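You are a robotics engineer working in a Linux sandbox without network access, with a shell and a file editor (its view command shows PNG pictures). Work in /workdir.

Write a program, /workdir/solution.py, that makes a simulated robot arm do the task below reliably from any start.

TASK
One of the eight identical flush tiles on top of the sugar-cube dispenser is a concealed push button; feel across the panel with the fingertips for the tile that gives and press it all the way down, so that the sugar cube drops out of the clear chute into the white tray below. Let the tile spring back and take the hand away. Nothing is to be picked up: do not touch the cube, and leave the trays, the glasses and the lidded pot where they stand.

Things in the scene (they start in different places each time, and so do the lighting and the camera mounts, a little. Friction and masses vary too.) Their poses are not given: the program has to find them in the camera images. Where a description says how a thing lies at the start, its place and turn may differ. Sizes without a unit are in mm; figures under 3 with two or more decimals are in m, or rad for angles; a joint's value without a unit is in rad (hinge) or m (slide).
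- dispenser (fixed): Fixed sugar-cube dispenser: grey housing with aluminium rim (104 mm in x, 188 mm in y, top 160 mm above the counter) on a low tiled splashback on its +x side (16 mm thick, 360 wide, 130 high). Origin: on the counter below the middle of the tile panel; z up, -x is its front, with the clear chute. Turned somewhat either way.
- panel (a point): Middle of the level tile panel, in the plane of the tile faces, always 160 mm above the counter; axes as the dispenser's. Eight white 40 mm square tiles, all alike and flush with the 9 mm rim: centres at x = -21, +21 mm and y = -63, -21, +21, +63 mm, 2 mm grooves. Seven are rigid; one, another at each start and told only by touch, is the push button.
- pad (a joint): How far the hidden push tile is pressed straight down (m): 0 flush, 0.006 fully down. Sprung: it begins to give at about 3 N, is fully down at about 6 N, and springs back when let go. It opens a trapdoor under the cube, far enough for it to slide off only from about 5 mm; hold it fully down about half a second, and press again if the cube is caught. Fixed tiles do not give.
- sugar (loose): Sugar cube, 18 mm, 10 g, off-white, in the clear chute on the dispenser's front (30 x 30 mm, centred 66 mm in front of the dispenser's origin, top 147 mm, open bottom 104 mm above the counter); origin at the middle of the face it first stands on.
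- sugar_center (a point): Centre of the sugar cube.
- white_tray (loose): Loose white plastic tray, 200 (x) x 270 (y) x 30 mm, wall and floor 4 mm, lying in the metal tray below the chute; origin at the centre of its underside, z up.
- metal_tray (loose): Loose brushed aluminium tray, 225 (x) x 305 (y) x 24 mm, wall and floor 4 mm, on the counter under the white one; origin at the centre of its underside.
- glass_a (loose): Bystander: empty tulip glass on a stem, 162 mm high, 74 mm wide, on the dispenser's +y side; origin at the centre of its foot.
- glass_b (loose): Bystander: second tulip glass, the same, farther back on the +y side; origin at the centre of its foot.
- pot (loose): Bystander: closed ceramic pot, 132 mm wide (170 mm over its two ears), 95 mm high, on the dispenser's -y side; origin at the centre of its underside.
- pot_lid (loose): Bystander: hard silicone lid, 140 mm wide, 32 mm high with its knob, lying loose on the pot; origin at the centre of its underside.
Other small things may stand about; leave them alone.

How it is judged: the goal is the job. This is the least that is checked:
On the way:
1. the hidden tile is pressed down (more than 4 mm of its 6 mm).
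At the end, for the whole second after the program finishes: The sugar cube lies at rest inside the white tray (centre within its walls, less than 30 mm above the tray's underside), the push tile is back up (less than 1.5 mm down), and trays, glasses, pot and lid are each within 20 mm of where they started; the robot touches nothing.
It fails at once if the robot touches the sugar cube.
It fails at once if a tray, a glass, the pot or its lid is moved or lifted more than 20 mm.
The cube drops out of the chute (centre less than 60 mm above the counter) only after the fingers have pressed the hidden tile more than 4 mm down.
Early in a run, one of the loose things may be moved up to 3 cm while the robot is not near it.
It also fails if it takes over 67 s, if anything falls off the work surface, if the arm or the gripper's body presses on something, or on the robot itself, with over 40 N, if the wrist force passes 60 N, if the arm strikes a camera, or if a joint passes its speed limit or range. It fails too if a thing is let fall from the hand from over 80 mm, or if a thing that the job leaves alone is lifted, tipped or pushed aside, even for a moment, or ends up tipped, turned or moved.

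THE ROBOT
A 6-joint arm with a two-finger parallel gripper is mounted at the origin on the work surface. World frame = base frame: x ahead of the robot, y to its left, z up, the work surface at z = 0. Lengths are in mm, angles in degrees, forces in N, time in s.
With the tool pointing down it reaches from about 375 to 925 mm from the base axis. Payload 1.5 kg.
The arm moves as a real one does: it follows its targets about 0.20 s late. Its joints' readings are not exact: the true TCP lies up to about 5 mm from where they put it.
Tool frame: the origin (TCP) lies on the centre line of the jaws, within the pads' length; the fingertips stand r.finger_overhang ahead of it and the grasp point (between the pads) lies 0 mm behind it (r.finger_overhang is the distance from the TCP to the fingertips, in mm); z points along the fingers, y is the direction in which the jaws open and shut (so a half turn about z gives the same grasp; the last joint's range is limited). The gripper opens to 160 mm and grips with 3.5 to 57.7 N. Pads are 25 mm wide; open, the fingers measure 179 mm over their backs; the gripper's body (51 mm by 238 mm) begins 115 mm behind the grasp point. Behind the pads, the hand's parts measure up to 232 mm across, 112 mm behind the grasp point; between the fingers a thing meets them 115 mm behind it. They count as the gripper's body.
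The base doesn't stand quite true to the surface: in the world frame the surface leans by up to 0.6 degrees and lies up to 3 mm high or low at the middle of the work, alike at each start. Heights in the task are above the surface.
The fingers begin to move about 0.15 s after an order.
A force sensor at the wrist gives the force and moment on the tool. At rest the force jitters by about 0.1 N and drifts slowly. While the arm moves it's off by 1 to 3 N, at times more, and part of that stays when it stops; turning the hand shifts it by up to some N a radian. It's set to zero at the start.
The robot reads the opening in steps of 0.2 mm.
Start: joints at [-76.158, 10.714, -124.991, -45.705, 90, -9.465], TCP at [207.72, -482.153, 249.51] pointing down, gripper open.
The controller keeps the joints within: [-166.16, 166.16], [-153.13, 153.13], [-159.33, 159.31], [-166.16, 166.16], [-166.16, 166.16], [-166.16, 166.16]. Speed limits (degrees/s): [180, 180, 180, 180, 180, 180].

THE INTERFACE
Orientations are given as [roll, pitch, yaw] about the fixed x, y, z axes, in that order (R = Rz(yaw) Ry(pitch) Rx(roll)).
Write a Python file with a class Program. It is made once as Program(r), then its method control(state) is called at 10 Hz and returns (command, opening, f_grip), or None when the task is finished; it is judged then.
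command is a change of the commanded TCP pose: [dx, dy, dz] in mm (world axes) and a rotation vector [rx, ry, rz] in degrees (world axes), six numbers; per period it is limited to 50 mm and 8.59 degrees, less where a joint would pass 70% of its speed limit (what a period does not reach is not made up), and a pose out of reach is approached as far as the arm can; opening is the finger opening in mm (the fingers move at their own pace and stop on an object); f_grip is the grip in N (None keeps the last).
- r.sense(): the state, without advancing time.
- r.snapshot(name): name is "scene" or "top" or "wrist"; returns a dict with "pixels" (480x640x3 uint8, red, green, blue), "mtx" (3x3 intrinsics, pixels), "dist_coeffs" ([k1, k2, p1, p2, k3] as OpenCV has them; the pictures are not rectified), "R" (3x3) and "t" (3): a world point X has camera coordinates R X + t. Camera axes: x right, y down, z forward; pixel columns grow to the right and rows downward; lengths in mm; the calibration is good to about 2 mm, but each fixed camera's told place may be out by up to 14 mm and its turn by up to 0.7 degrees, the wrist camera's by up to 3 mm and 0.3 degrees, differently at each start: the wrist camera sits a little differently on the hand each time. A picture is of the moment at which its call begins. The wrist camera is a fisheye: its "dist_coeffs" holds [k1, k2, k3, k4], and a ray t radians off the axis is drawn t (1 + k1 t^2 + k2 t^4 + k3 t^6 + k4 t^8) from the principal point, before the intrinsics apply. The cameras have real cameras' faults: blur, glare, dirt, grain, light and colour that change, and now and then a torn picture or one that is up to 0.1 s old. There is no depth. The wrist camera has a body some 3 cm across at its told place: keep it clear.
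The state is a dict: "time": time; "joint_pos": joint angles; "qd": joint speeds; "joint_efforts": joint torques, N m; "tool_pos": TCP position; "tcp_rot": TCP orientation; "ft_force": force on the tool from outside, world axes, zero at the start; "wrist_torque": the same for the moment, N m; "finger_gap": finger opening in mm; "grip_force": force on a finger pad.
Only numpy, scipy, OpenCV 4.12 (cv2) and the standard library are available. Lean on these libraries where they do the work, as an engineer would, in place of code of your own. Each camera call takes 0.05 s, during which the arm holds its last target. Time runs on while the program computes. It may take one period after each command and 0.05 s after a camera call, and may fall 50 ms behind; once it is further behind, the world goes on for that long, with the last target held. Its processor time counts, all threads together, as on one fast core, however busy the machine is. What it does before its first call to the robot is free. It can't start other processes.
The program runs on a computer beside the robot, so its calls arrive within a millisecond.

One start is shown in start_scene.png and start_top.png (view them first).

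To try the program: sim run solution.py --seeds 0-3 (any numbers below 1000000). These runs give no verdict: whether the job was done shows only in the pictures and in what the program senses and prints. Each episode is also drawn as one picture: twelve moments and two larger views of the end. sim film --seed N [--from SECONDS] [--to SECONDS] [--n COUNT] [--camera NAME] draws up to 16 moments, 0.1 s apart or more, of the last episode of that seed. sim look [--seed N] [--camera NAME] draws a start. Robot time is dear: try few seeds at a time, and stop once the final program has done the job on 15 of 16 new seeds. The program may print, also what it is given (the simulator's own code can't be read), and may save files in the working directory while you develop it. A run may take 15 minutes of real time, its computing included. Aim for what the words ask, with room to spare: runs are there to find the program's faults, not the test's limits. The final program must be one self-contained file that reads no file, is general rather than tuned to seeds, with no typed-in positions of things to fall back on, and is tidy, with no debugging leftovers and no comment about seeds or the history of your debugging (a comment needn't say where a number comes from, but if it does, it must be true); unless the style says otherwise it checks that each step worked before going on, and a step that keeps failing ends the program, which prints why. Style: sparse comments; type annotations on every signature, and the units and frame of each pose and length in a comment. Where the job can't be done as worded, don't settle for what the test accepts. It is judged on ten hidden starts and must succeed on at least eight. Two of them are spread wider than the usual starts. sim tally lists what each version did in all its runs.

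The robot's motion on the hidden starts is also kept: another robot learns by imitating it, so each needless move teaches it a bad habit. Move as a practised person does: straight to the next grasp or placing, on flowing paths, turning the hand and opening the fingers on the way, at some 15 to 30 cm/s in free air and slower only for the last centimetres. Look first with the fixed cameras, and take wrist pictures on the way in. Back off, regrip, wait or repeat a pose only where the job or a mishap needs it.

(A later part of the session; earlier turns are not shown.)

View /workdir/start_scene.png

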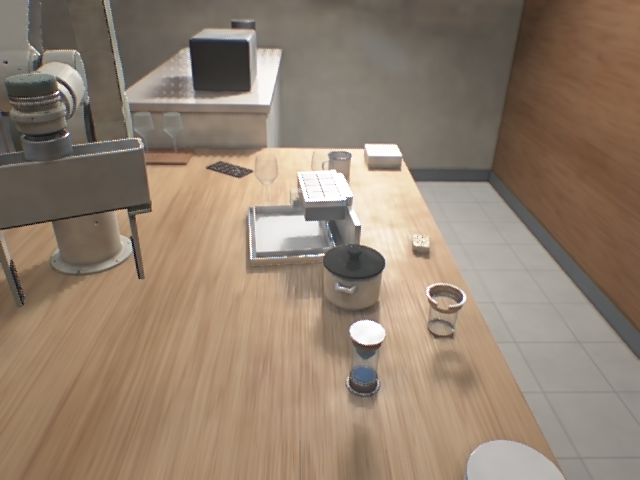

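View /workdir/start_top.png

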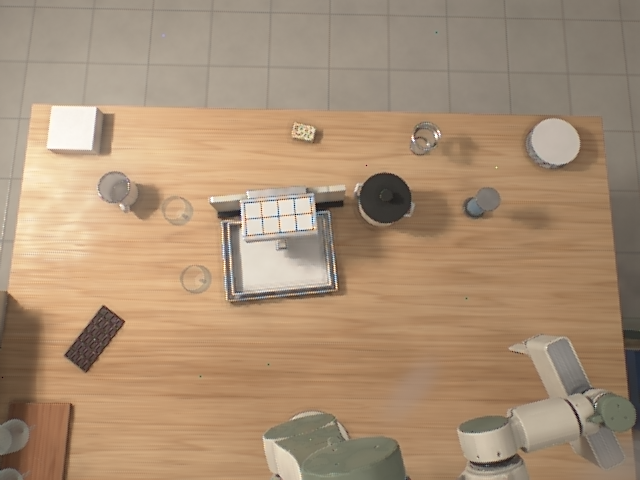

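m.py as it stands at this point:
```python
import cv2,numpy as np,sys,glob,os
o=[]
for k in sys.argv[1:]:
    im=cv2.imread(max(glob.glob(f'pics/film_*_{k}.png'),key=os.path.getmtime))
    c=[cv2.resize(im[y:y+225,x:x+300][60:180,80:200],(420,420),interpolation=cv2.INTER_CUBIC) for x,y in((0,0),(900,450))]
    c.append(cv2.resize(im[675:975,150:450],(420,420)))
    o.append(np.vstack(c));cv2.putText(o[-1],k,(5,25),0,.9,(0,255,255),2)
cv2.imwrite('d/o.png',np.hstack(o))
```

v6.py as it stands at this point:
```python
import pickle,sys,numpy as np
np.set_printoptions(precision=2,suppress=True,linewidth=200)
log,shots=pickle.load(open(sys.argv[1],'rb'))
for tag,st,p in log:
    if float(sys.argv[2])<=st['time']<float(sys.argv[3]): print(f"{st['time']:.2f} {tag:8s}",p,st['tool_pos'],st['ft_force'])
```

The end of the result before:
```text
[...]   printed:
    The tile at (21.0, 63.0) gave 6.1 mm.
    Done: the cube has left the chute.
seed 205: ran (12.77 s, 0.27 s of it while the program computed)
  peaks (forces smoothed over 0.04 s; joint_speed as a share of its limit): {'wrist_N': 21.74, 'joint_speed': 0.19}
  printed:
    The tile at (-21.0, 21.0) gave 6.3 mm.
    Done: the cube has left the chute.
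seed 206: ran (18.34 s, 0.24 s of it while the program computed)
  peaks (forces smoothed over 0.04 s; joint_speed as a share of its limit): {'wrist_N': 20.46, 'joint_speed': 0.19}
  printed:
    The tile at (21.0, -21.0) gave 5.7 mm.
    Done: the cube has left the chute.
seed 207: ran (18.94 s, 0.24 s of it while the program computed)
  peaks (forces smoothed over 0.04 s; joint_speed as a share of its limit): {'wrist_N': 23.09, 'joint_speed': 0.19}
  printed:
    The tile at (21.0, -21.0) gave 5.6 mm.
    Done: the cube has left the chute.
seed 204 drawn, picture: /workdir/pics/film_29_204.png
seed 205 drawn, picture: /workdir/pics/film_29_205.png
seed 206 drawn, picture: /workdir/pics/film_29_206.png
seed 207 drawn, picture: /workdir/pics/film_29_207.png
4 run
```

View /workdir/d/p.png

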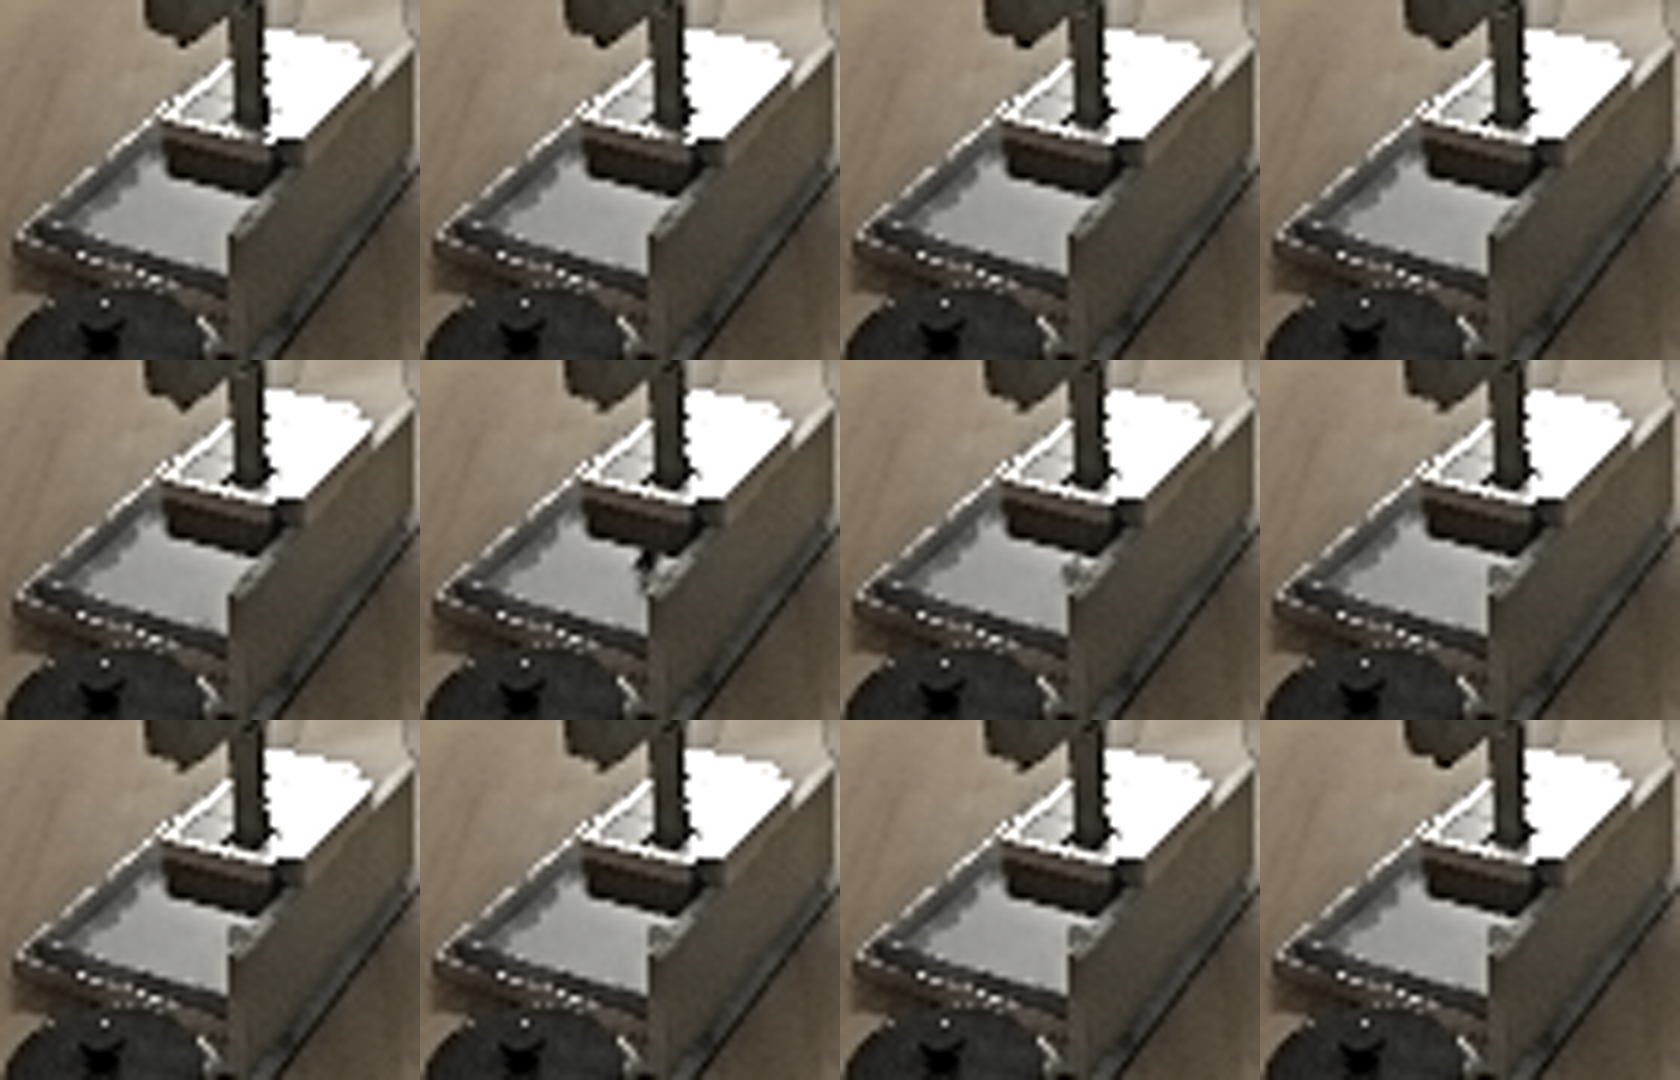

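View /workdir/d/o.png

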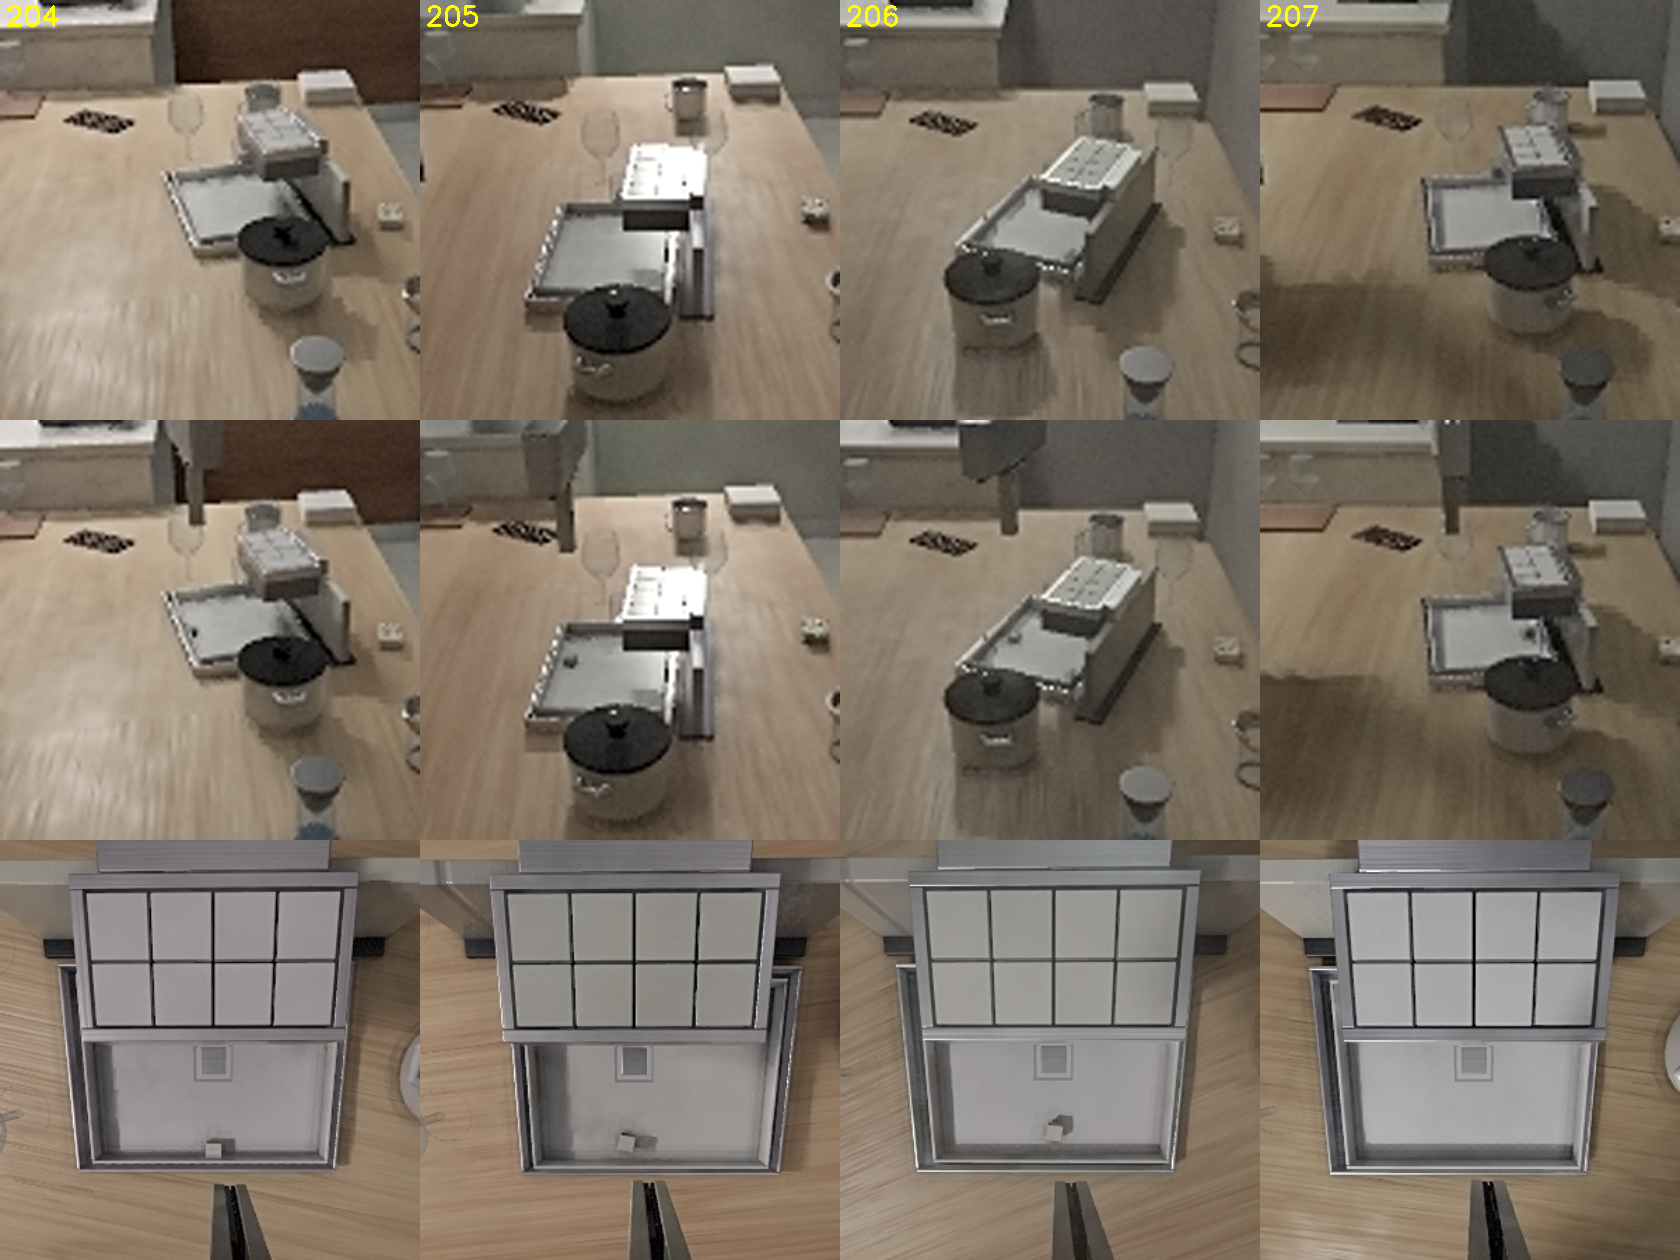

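```bash
cd /workdir; sim run solution.py --seeds 208-211 | grep -v drawn; python3 m.py 208 209 210 211; cp d/o.png d/p.png; sim run solution.py --seeds 212-215 | grep -v drawn; python3 m.py 212 213 214 215
```

View /workdir/d/p.png

View /workdir/d/o.png

```text
seed 208: ran (16.67 s, 0.17 s of it while the program computed)
  peaks (forces smoothed over 0.04 s; joint_speed as a share of its limit): {'wrist_N': 22.35, 'joint_speed': 0.2}
  printed:
    The tile at (21.0, 63.0) gave 6.0 mm.
    Done: the cube has left the chute.
seed 209: ran (20.33 s, 0.13 s of it while the program computed)
  peaks (forces smoothed over 0.04 s; joint_speed as a share of its limit): {'wrist_N': 22.61, 'joint_speed': 0.19}
  printed:
    The tile at (21.0, -63.0) gave 5.8 mm.
    Done: the cube has left the chute.
seed 210: ran (14.32 s, 0.12 s of it while the program computed)
  peaks (forces smoothed over 0.04 s; joint_speed as a share of its limit): {'wrist_N': 21.58, 'joint_speed': 0.21}
  printed:
    The tile at (-21.0, 63.0) gave 6.3 mm.
    Done: the cube has left the chute.
seed 211: ran (34.02 s, 0.17 s of it while the program computed)
  peaks (forces smoothed over 0.04 s; joint_speed as a share of its limit): {'wrist_N': 27.43, 'joint_speed': 0.19}
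  printed:
    The tile at (21.0, 63.0) gave 6.0 mm.
    Attempt 1: the chute was not seen empty.
    Attempt 2: the chute was not seen empty.
    Attempt 3: the chute was not seen empty.
    Stopped: the chute was not seen empty after 3 attempts.
4 run
seed 212: ran (31.67 s, 0.12 s of it while the program computed)
  peaks (forces smoothed over 0.04 s; joint_speed as a share of its limit): {'wrist_N': 30.15, 'joint_speed': 0.21}
  printed:
    The tile at (-21.0, 63.0) gave 6.3 mm.
    Attempt 1: the chute was not seen empty.
    Attempt 2: the chute was not seen empty.
    Attempt 3: the chute was not seen empty.
    Stopped: the chute was not seen empty after 3 attempts.
seed 213: ran (12.72 s, 0.12 s of it while the program computed)
  peaks (forces smoothed over 0.04 s; joint_speed as a share of its limit): {'wrist_N': 27.5, 'joint_speed': 0.19}
  printed:
    The tile at (-21.0, 21.0) gave 6.4 mm.
    Done: the cube has left the chute.
seed 214: ran (9.65 s, 0.15 s of it while the program computed)
  peaks (forces smoothed over 0.04 s; joint_speed as a share of its limit): {'wrist_N': 23.24, 'joint_speed': 0.19}
  printed:
    The tile at (-21.0, -63.0) gave 5.9 mm.
    Done: the cube has left the chute.
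seed 215: ran (18.42 s, 0.12 s of it while the program computed)
  peaks (forces smoothed over 0.04 s; joint_speed as a share of its limit): {'wrist_N': 22.61, 'joint_speed': 0.21}
  printed:
    The tile at (21.0, -21.0) gave 5.7 mm.
    Done: the cube has left the chute.
4 run
```

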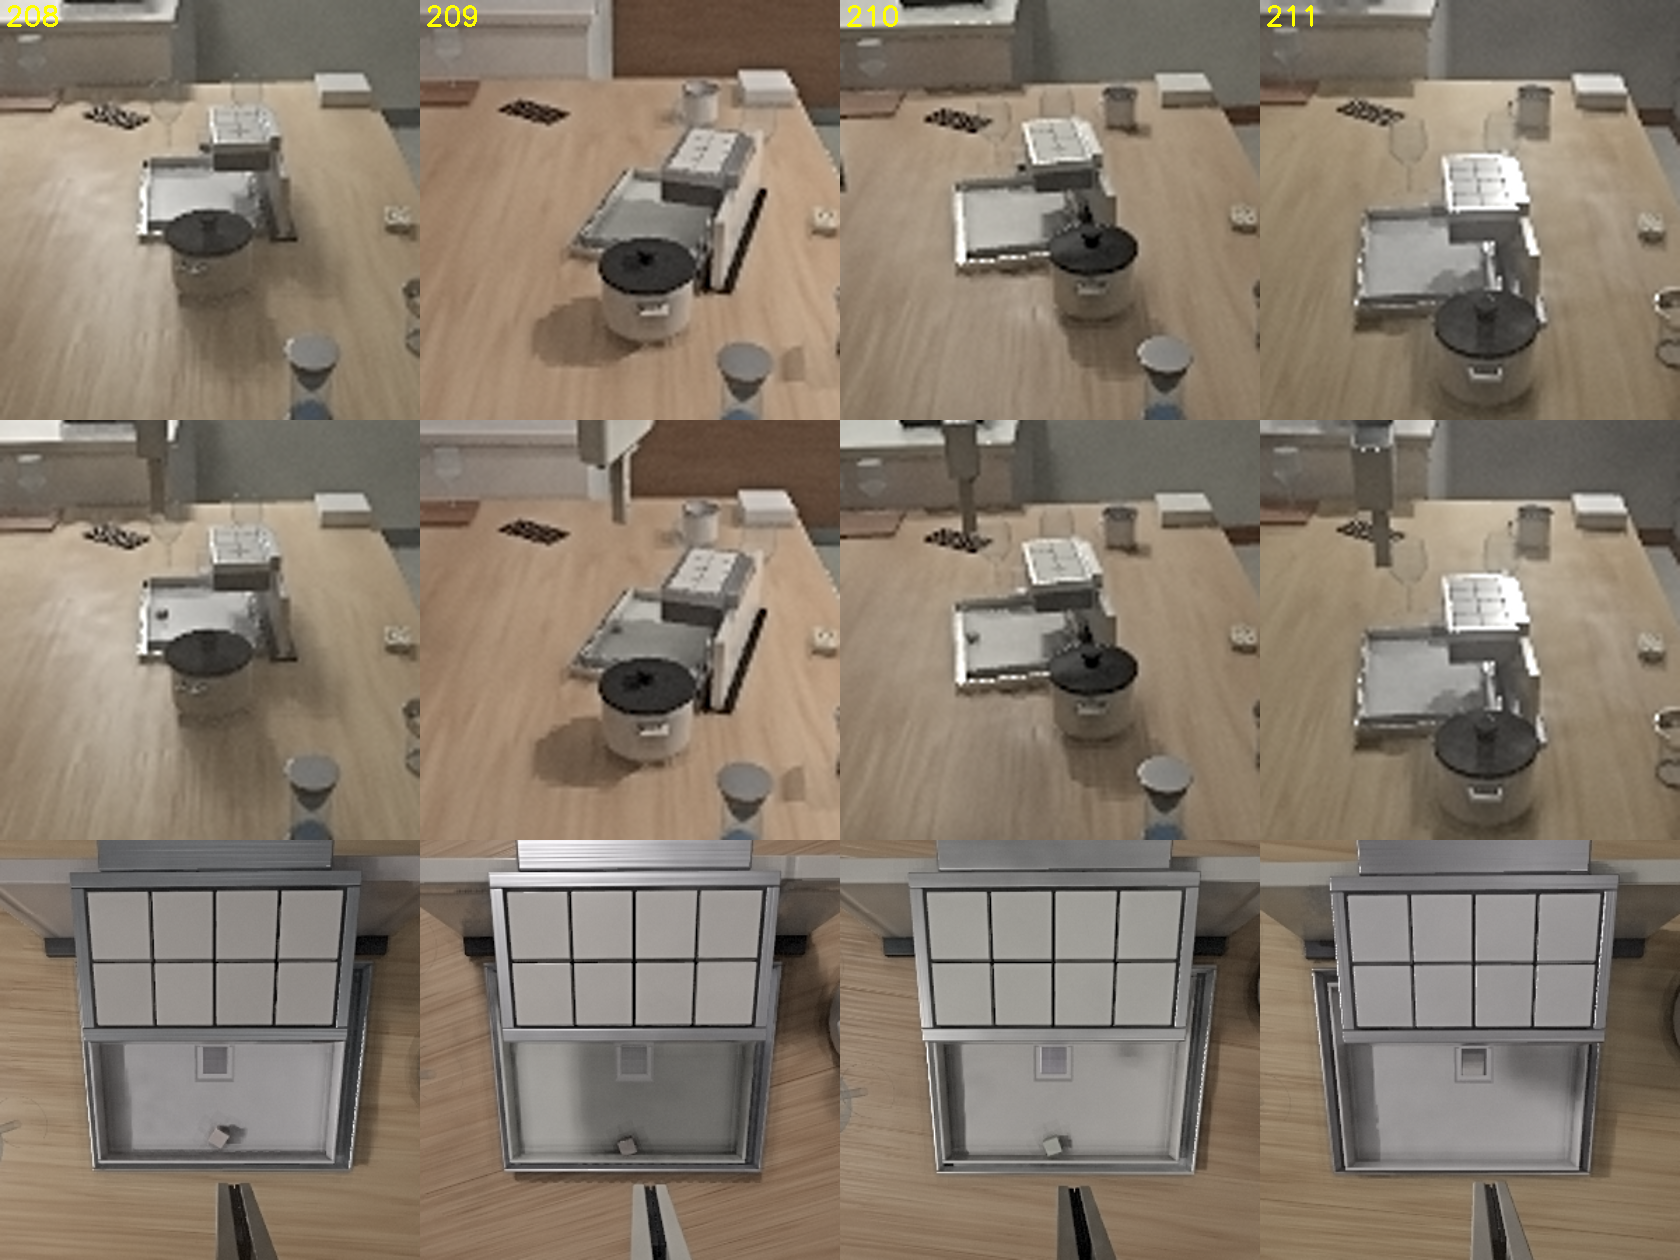

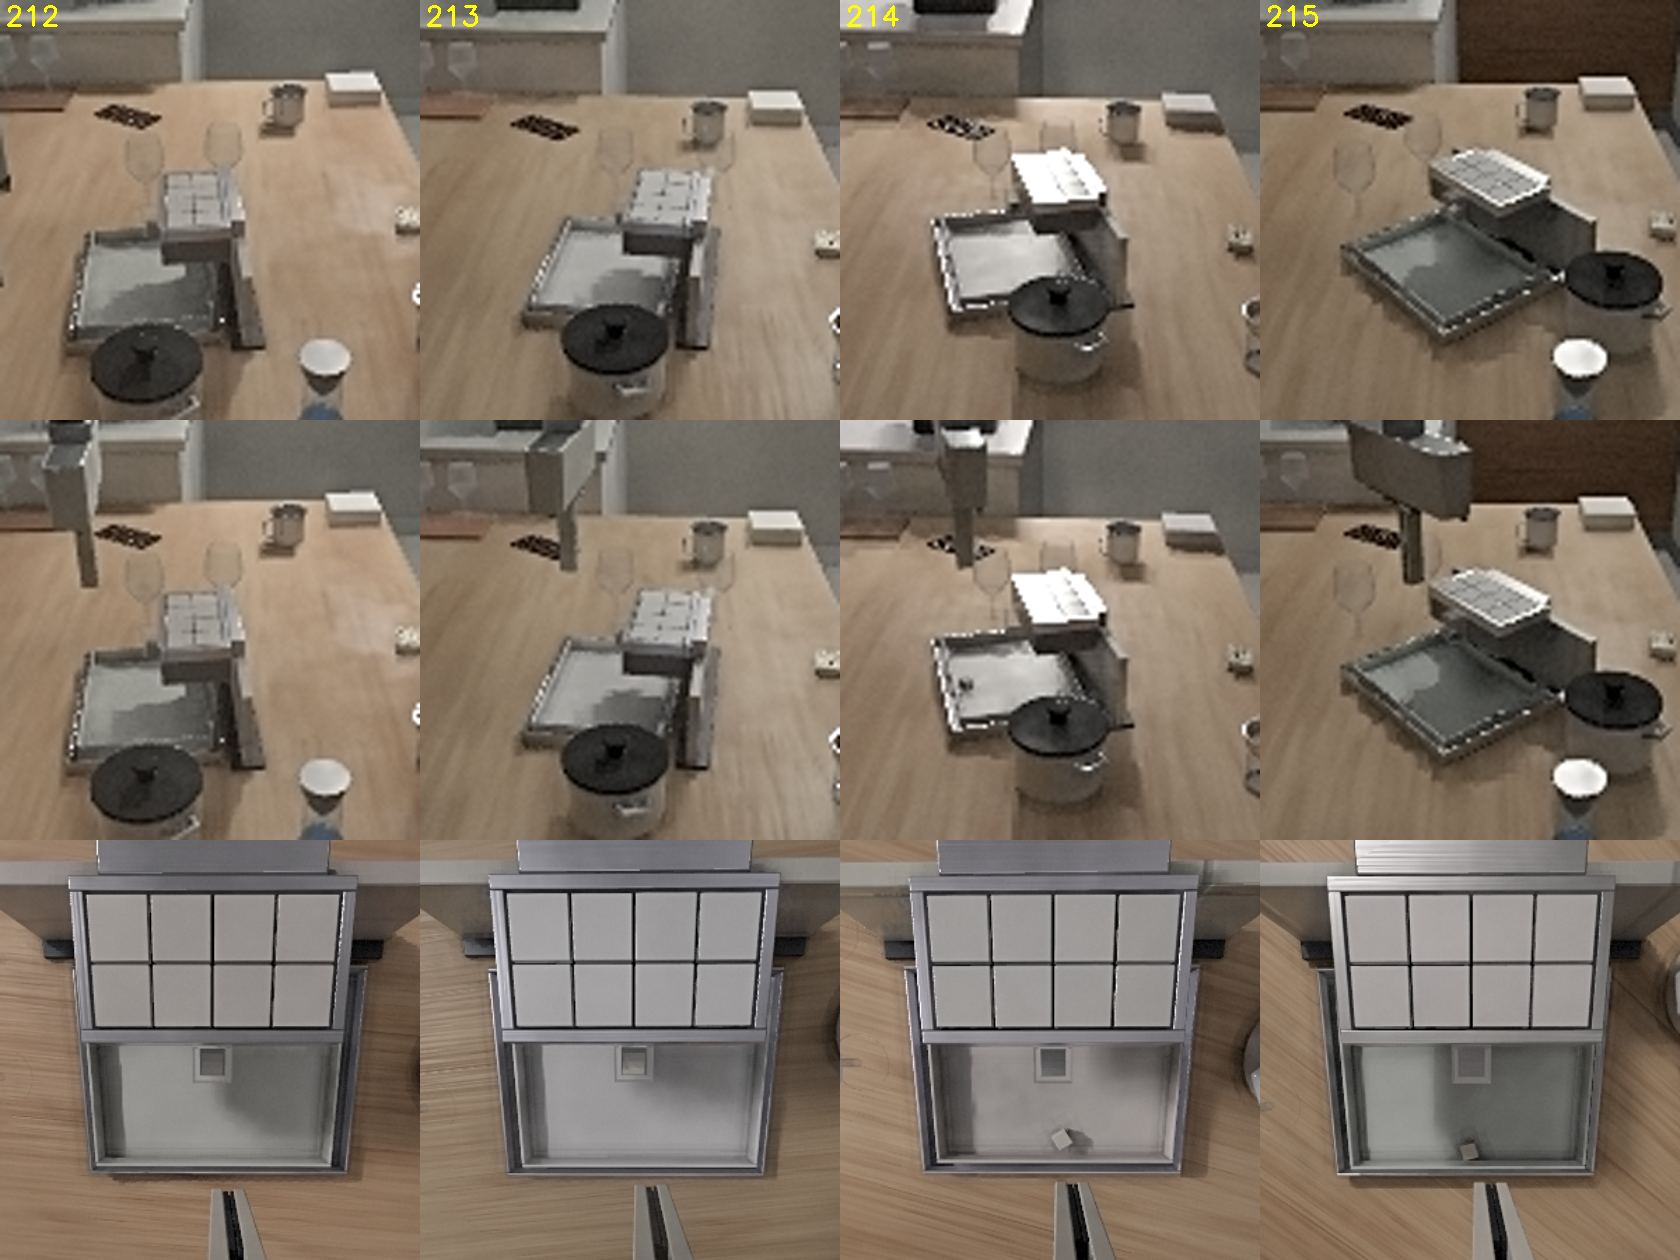

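```bash
cd /workdir; python3 - <<'E'
import cv2,glob,os,numpy as np
o=[]
for k in (211,212,213,214):
    im=cv2.imread(max(glob.glob(f'pics/film_*_{k}.png'),key=os.path.getmtime))
    o.append(cv2.resize(im[805:865,272:332],None,fx=7.5,fy=7.5,interpolation=cv2.INTER_CUBIC))
cv2.imwrite('d/p.png',np.hstack(o))
E
sim look --seed 212 --camera nonsense; sim film --seed 212 --from 10 --to 12.4 --n 16 --camera scene;  python3 - <<'E'
import cv2,glob,os,numpy as np
im=cv2.imread(max(glob.glob('pics/part_*_212.png'),key=os.path.getmtime));print(im.shape)
t=[cv2.resize(im[y:y+225,x:x+300][105:140,110:150],None,fx=11,fy=11,interpolation=cv2.INTER_CUBIC) for y in(0,225,450,675) for x in(0,300,600,900)]
cv2.imwrite('d/o.png',np.vstack([np.hstack(t[i:i+4]) for i in(0,4,8,12)]))
E
```

View /workdir/d/p.png

View /workdir/d/o.png

```text
picture: /workdir/pics/part_3_212.png
(900, 1200, 3)
refused: cameras: scene, top, wrist
```

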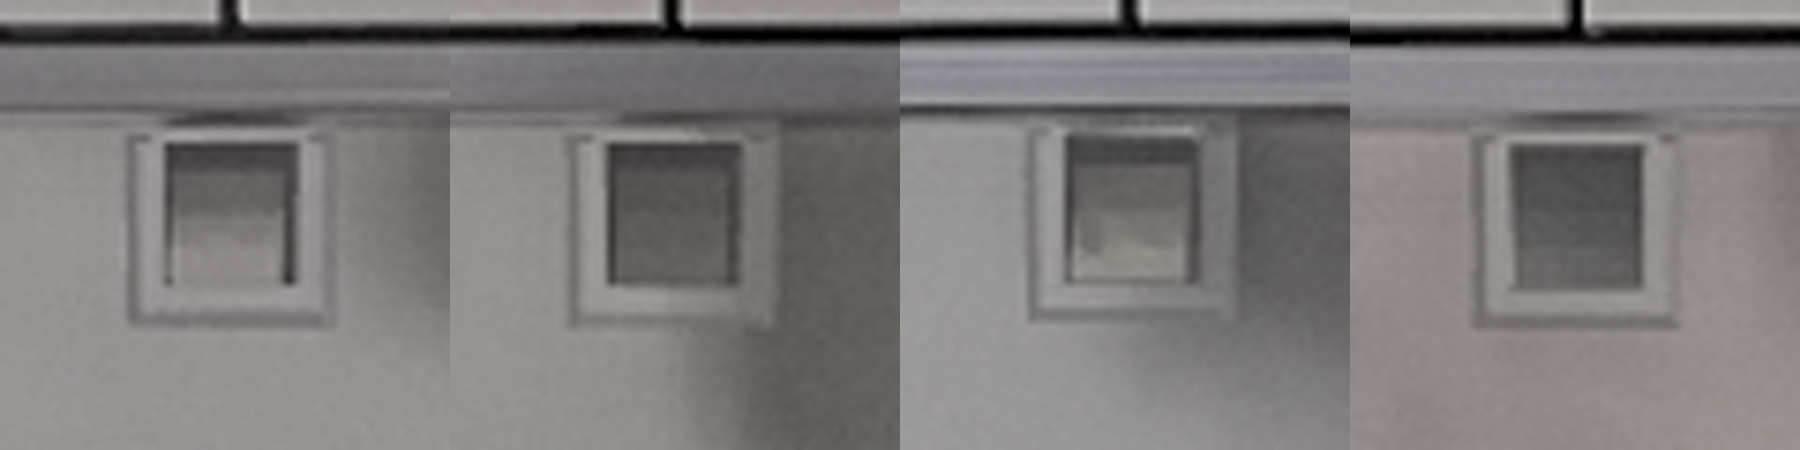

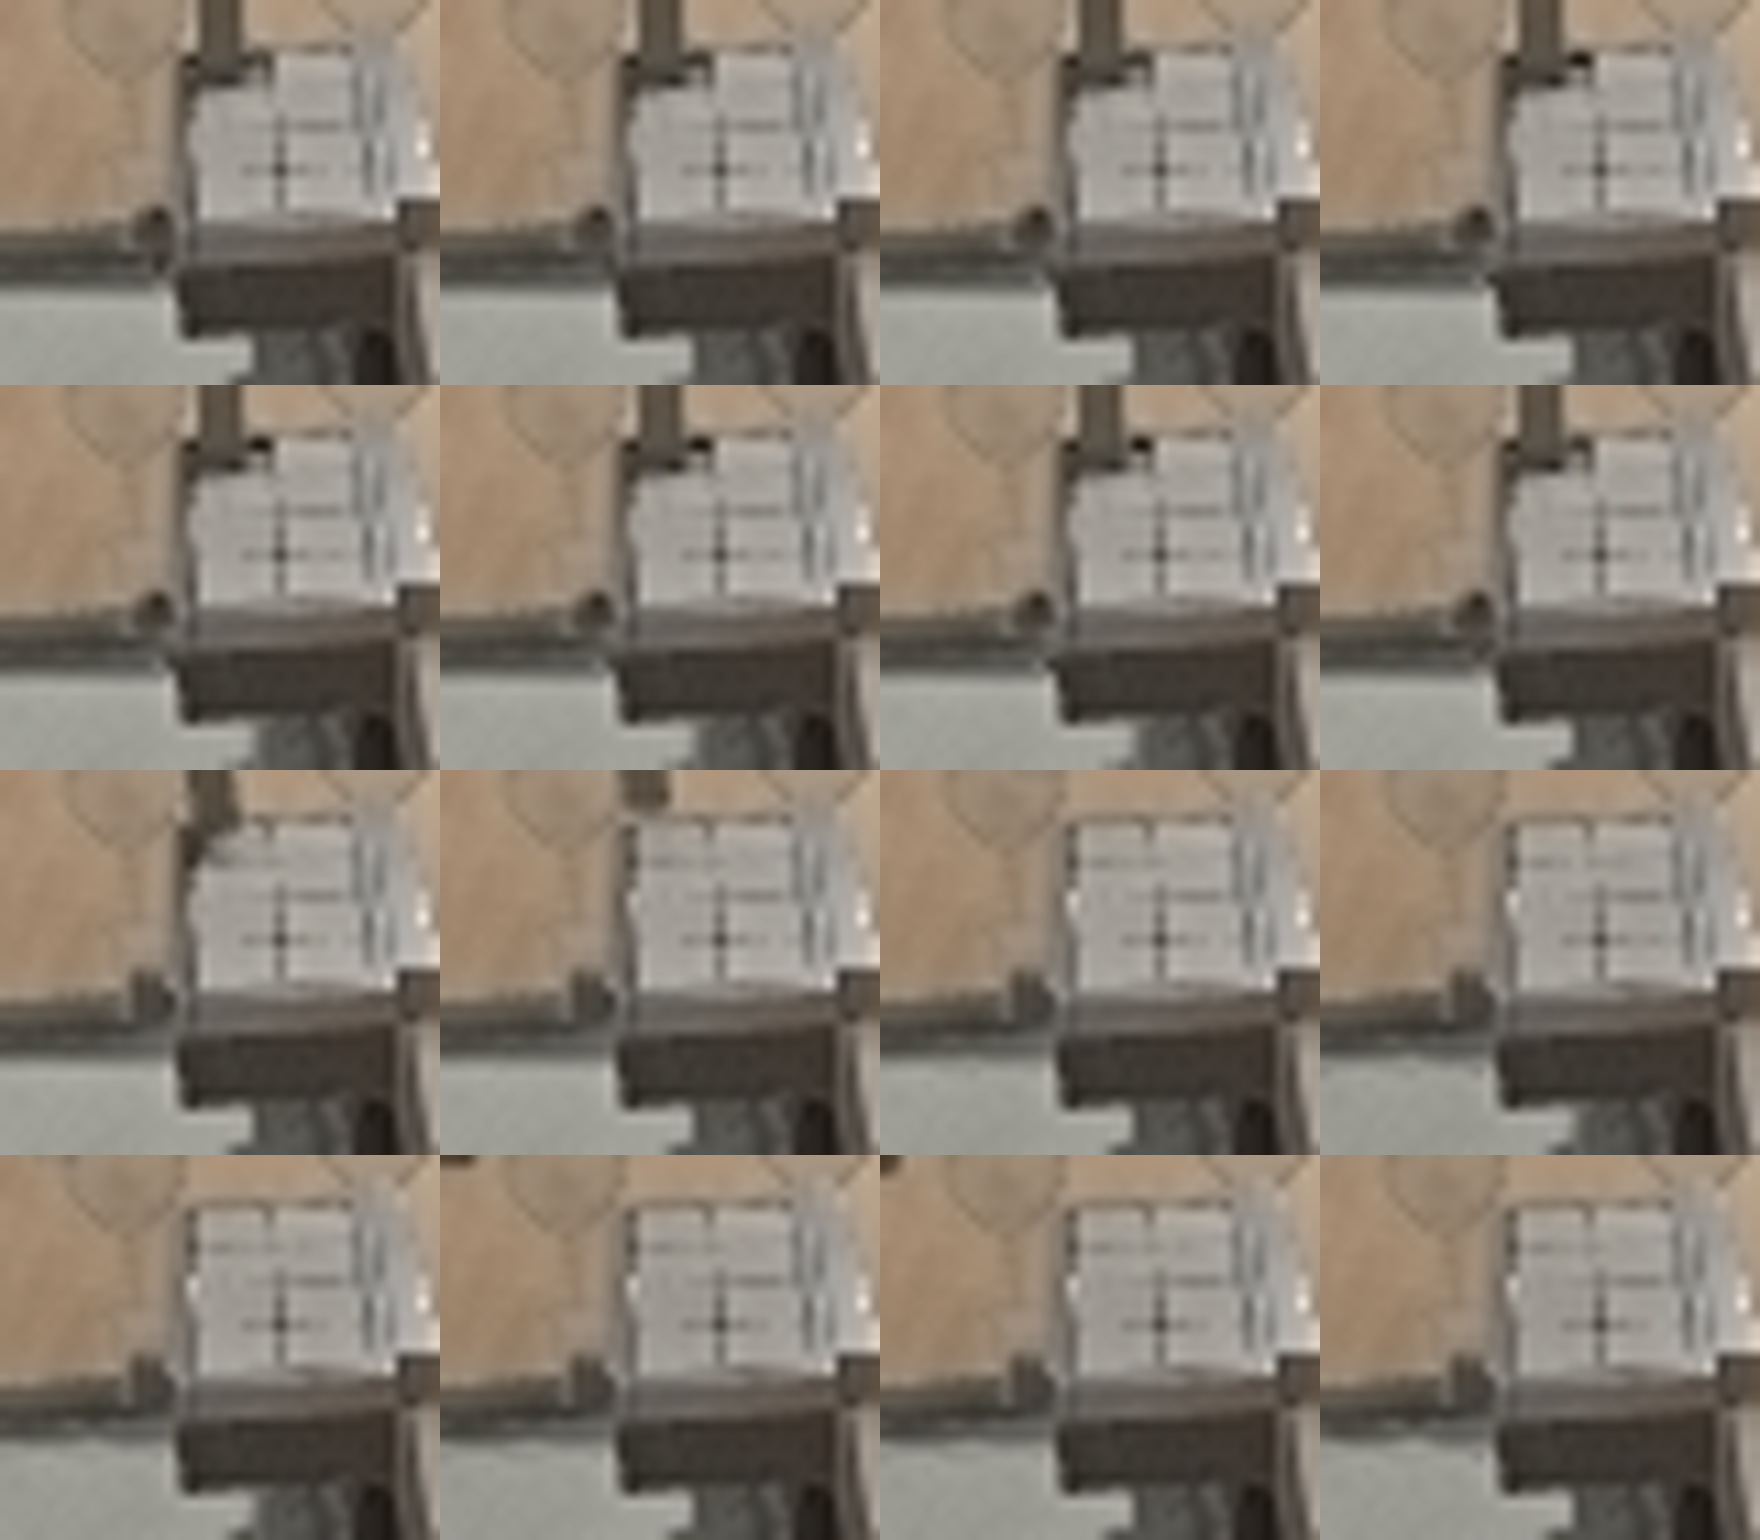

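```bash
cd /workdir; cat > mk2.py <<'E'
import sys,subprocess
subprocess.run(['python3','mk.py'])
s=open('dbg.py').read()+'''
D=Program
class Program(D):
    def rec(s,g):
        for c in g:
            if SNAP: s.robot.snapshot('scene')
            yield c
    def run(s):
        s.panel=s.locate_panel()
        yield from s.approach(TILE)
        for mode in MODES:
            s.tag=mode
            if mode=='slow':
                yield from s.rec(Base.press(s,TILE)); yield from s.rec(s.hold(HOLD))
                top=s.target[2]+7.3
            elif mode=='find':
                f0=np.median(s.recent_forces)
                while s.state['ft_force'][2]-f0<1.5: yield s.move(s.target-.4*UP)
                top=s.target[2]+1.2
            else:
                v=float(mode[1:])/10
                while s.target[2]>top-7.2: yield s.move(s.target-min(v,s.target[2]-top+7.2001)*UP)
                yield from s.rec(s.hold(1.))
            s.tag='up'
            if mode==MODES[-1] and mode is MODES[-1]: break
            while s.target[2]<top+.5: yield s.move(s.target+min(3,top+.5001-s.target[2])*UP)
            yield from s.rec(s.hold(.5))
        yield from s.withdraw();yield from s.hold(.3);s.tag='check';s.robot.snapshot('wrist')
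TILE=%s;MODES=%r;HOLD=%s;SNAP=%s
'''%(sys.argv[1],sys.argv[2].split(','),sys.argv[3],sys.argv[4])
open('exp.py','w').write(s)
E
python3 mk2.py "(-21.,63.)" slow,f70 3 1; sim run exp.py --seeds 212-212
cat > v8.py <<'E'
import pickle,sys,cv2,numpy as np,solution as S
log,shots=pickle.load(open(sys.argv[1],'rb'));o=[]
for tag,n,st,x,p in shots:
    if n!='scene':continue
    P=S.Panel(*p);c=x['R']@P.to_world((-60,0,-50))+x['t'];u=(x['mtx']@c/c[2]).astype(int)
    d=P.centre[2]+11-st['tool_pos'][2]
    if d<-2.5 and tag=='slow':continue
    im=cv2.resize(x['pixels'][u[1]-18:u[1]+18,u[0]-15:u[0]+15,::-1],None,fx=7,fy=7,interpolation=cv2.INTER_CUBIC)
    cv2.putText(im,f"{tag} {st['time']:.1f} {d:.1f}",(2,15),0,.55,(0,255,255),2);o.append(im)
while len(o)%9:o.append(o[0]*0)
cv2.imwrite('d/o.png',np.vstack([np.hstack(o[i:i+9]) for i in range(0,len(o),9)]))
E
python3 v8.py $(ls -t d/r_*|head -1); python3 v6.py $(ls -t d/r_*|head -1) 9 16
```

View /workdir/d/o.png

```text
seed 212: stopped at 17.01 s: the program stopped with an error, or used up its computing time (17.01 s, 0.06 s of it while the program computed)
  peaks (forces smoothed over 0.04 s; joint_speed as a share of its limit): {'wrist_N': 26.31, 'joint_speed': 0.21}
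  printed:
    Traceback (most recent call last):
      File "/workdir/exp.py", line 360, in control
        pickle.dump((s.log,[(a,b,c,d,e and (e.centre,e.yaw)) for a,b,c,d,e in s.shots]),open(nm,'wb'))
        ~~~~~~~~~~~^^^^^^^^^^^^^^^^^^^^^^^^^^^^^^^^^^^^^^^^^^^^^^^^^^^^^^^^^^^^^^^^^^^^^^^^^^^^^^^^^^^
    OSError: [Errno 27] File too large
    d/r_1799218719_480_-124.pkl
seed 212 drawn, picture: /workdir/pics/film_38_212.png
1 run
Traceback (most recent call last):
  File "/workdir/v8.py", line 2, in <module>
    log,shots=pickle.load(open(sys.argv[1],'rb'));o=[]
              ~~~~~~~~~~~^^^^^^^^^^^^^^^^^^^^^^^^
_pickle.UnpicklingError: pickle data was truncated
Traceback (most recent call last):
  File "/workdir/v6.py", line 3, in <module>
    log,shots=pickle.load(open(sys.argv[1],'rb'))
              ~~~~~~~~~~~^^^^^^^^^^^^^^^^^^^^^^^^
_pickle.UnpicklingError: pickle data was truncated
```

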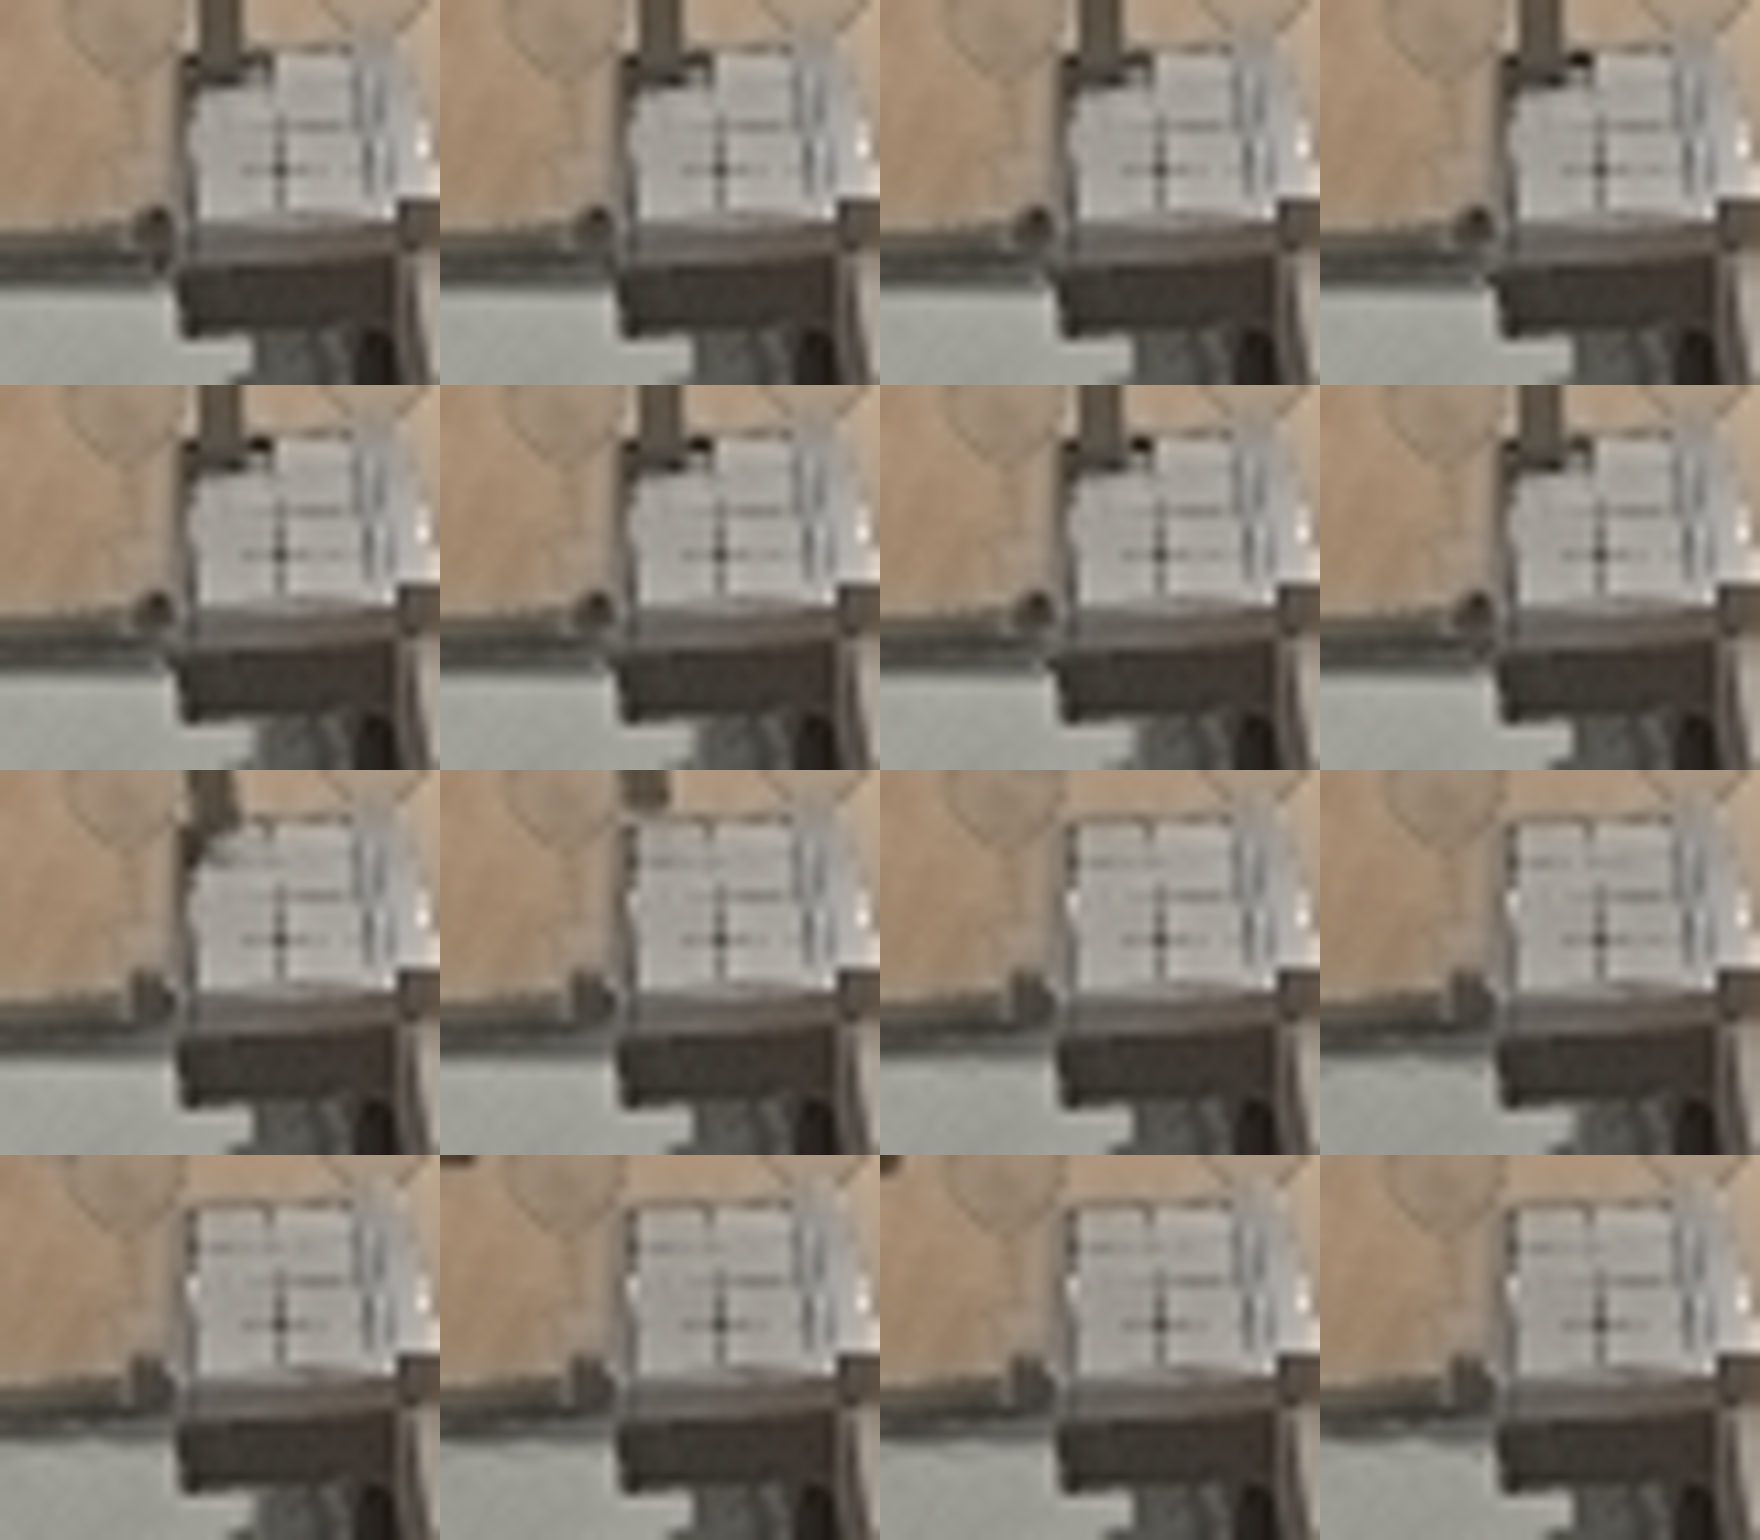

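```bash
cd /workdir; rm d/r_1799218719*; sim film --seed 212 --from 6 --to 16.5 --n 16 --camera scene;  python3 - <<'E'
import cv2,glob,os,numpy as np
im=cv2.imread(max(glob.glob('pics/part_*_212.png'),key=os.path.getmtime));print(im.shape)
t=[cv2.resize(im[y:y+225,x:x+300][105:160,95:150],None,fx=7,fy=7,interpolation=cv2.INTER_CUBIC) for y in(0,225,450,675) for x in(0,300,600,900)]
cv2.imwrite('d/o.png',np.vstack([np.hstack(t[i:i+4]) for i in(0,4,8,12)]))
E
```

View /workdir/d/o.png

```text
picture: /workdir/pics/part_4_212.png
(900, 1200, 3)
```

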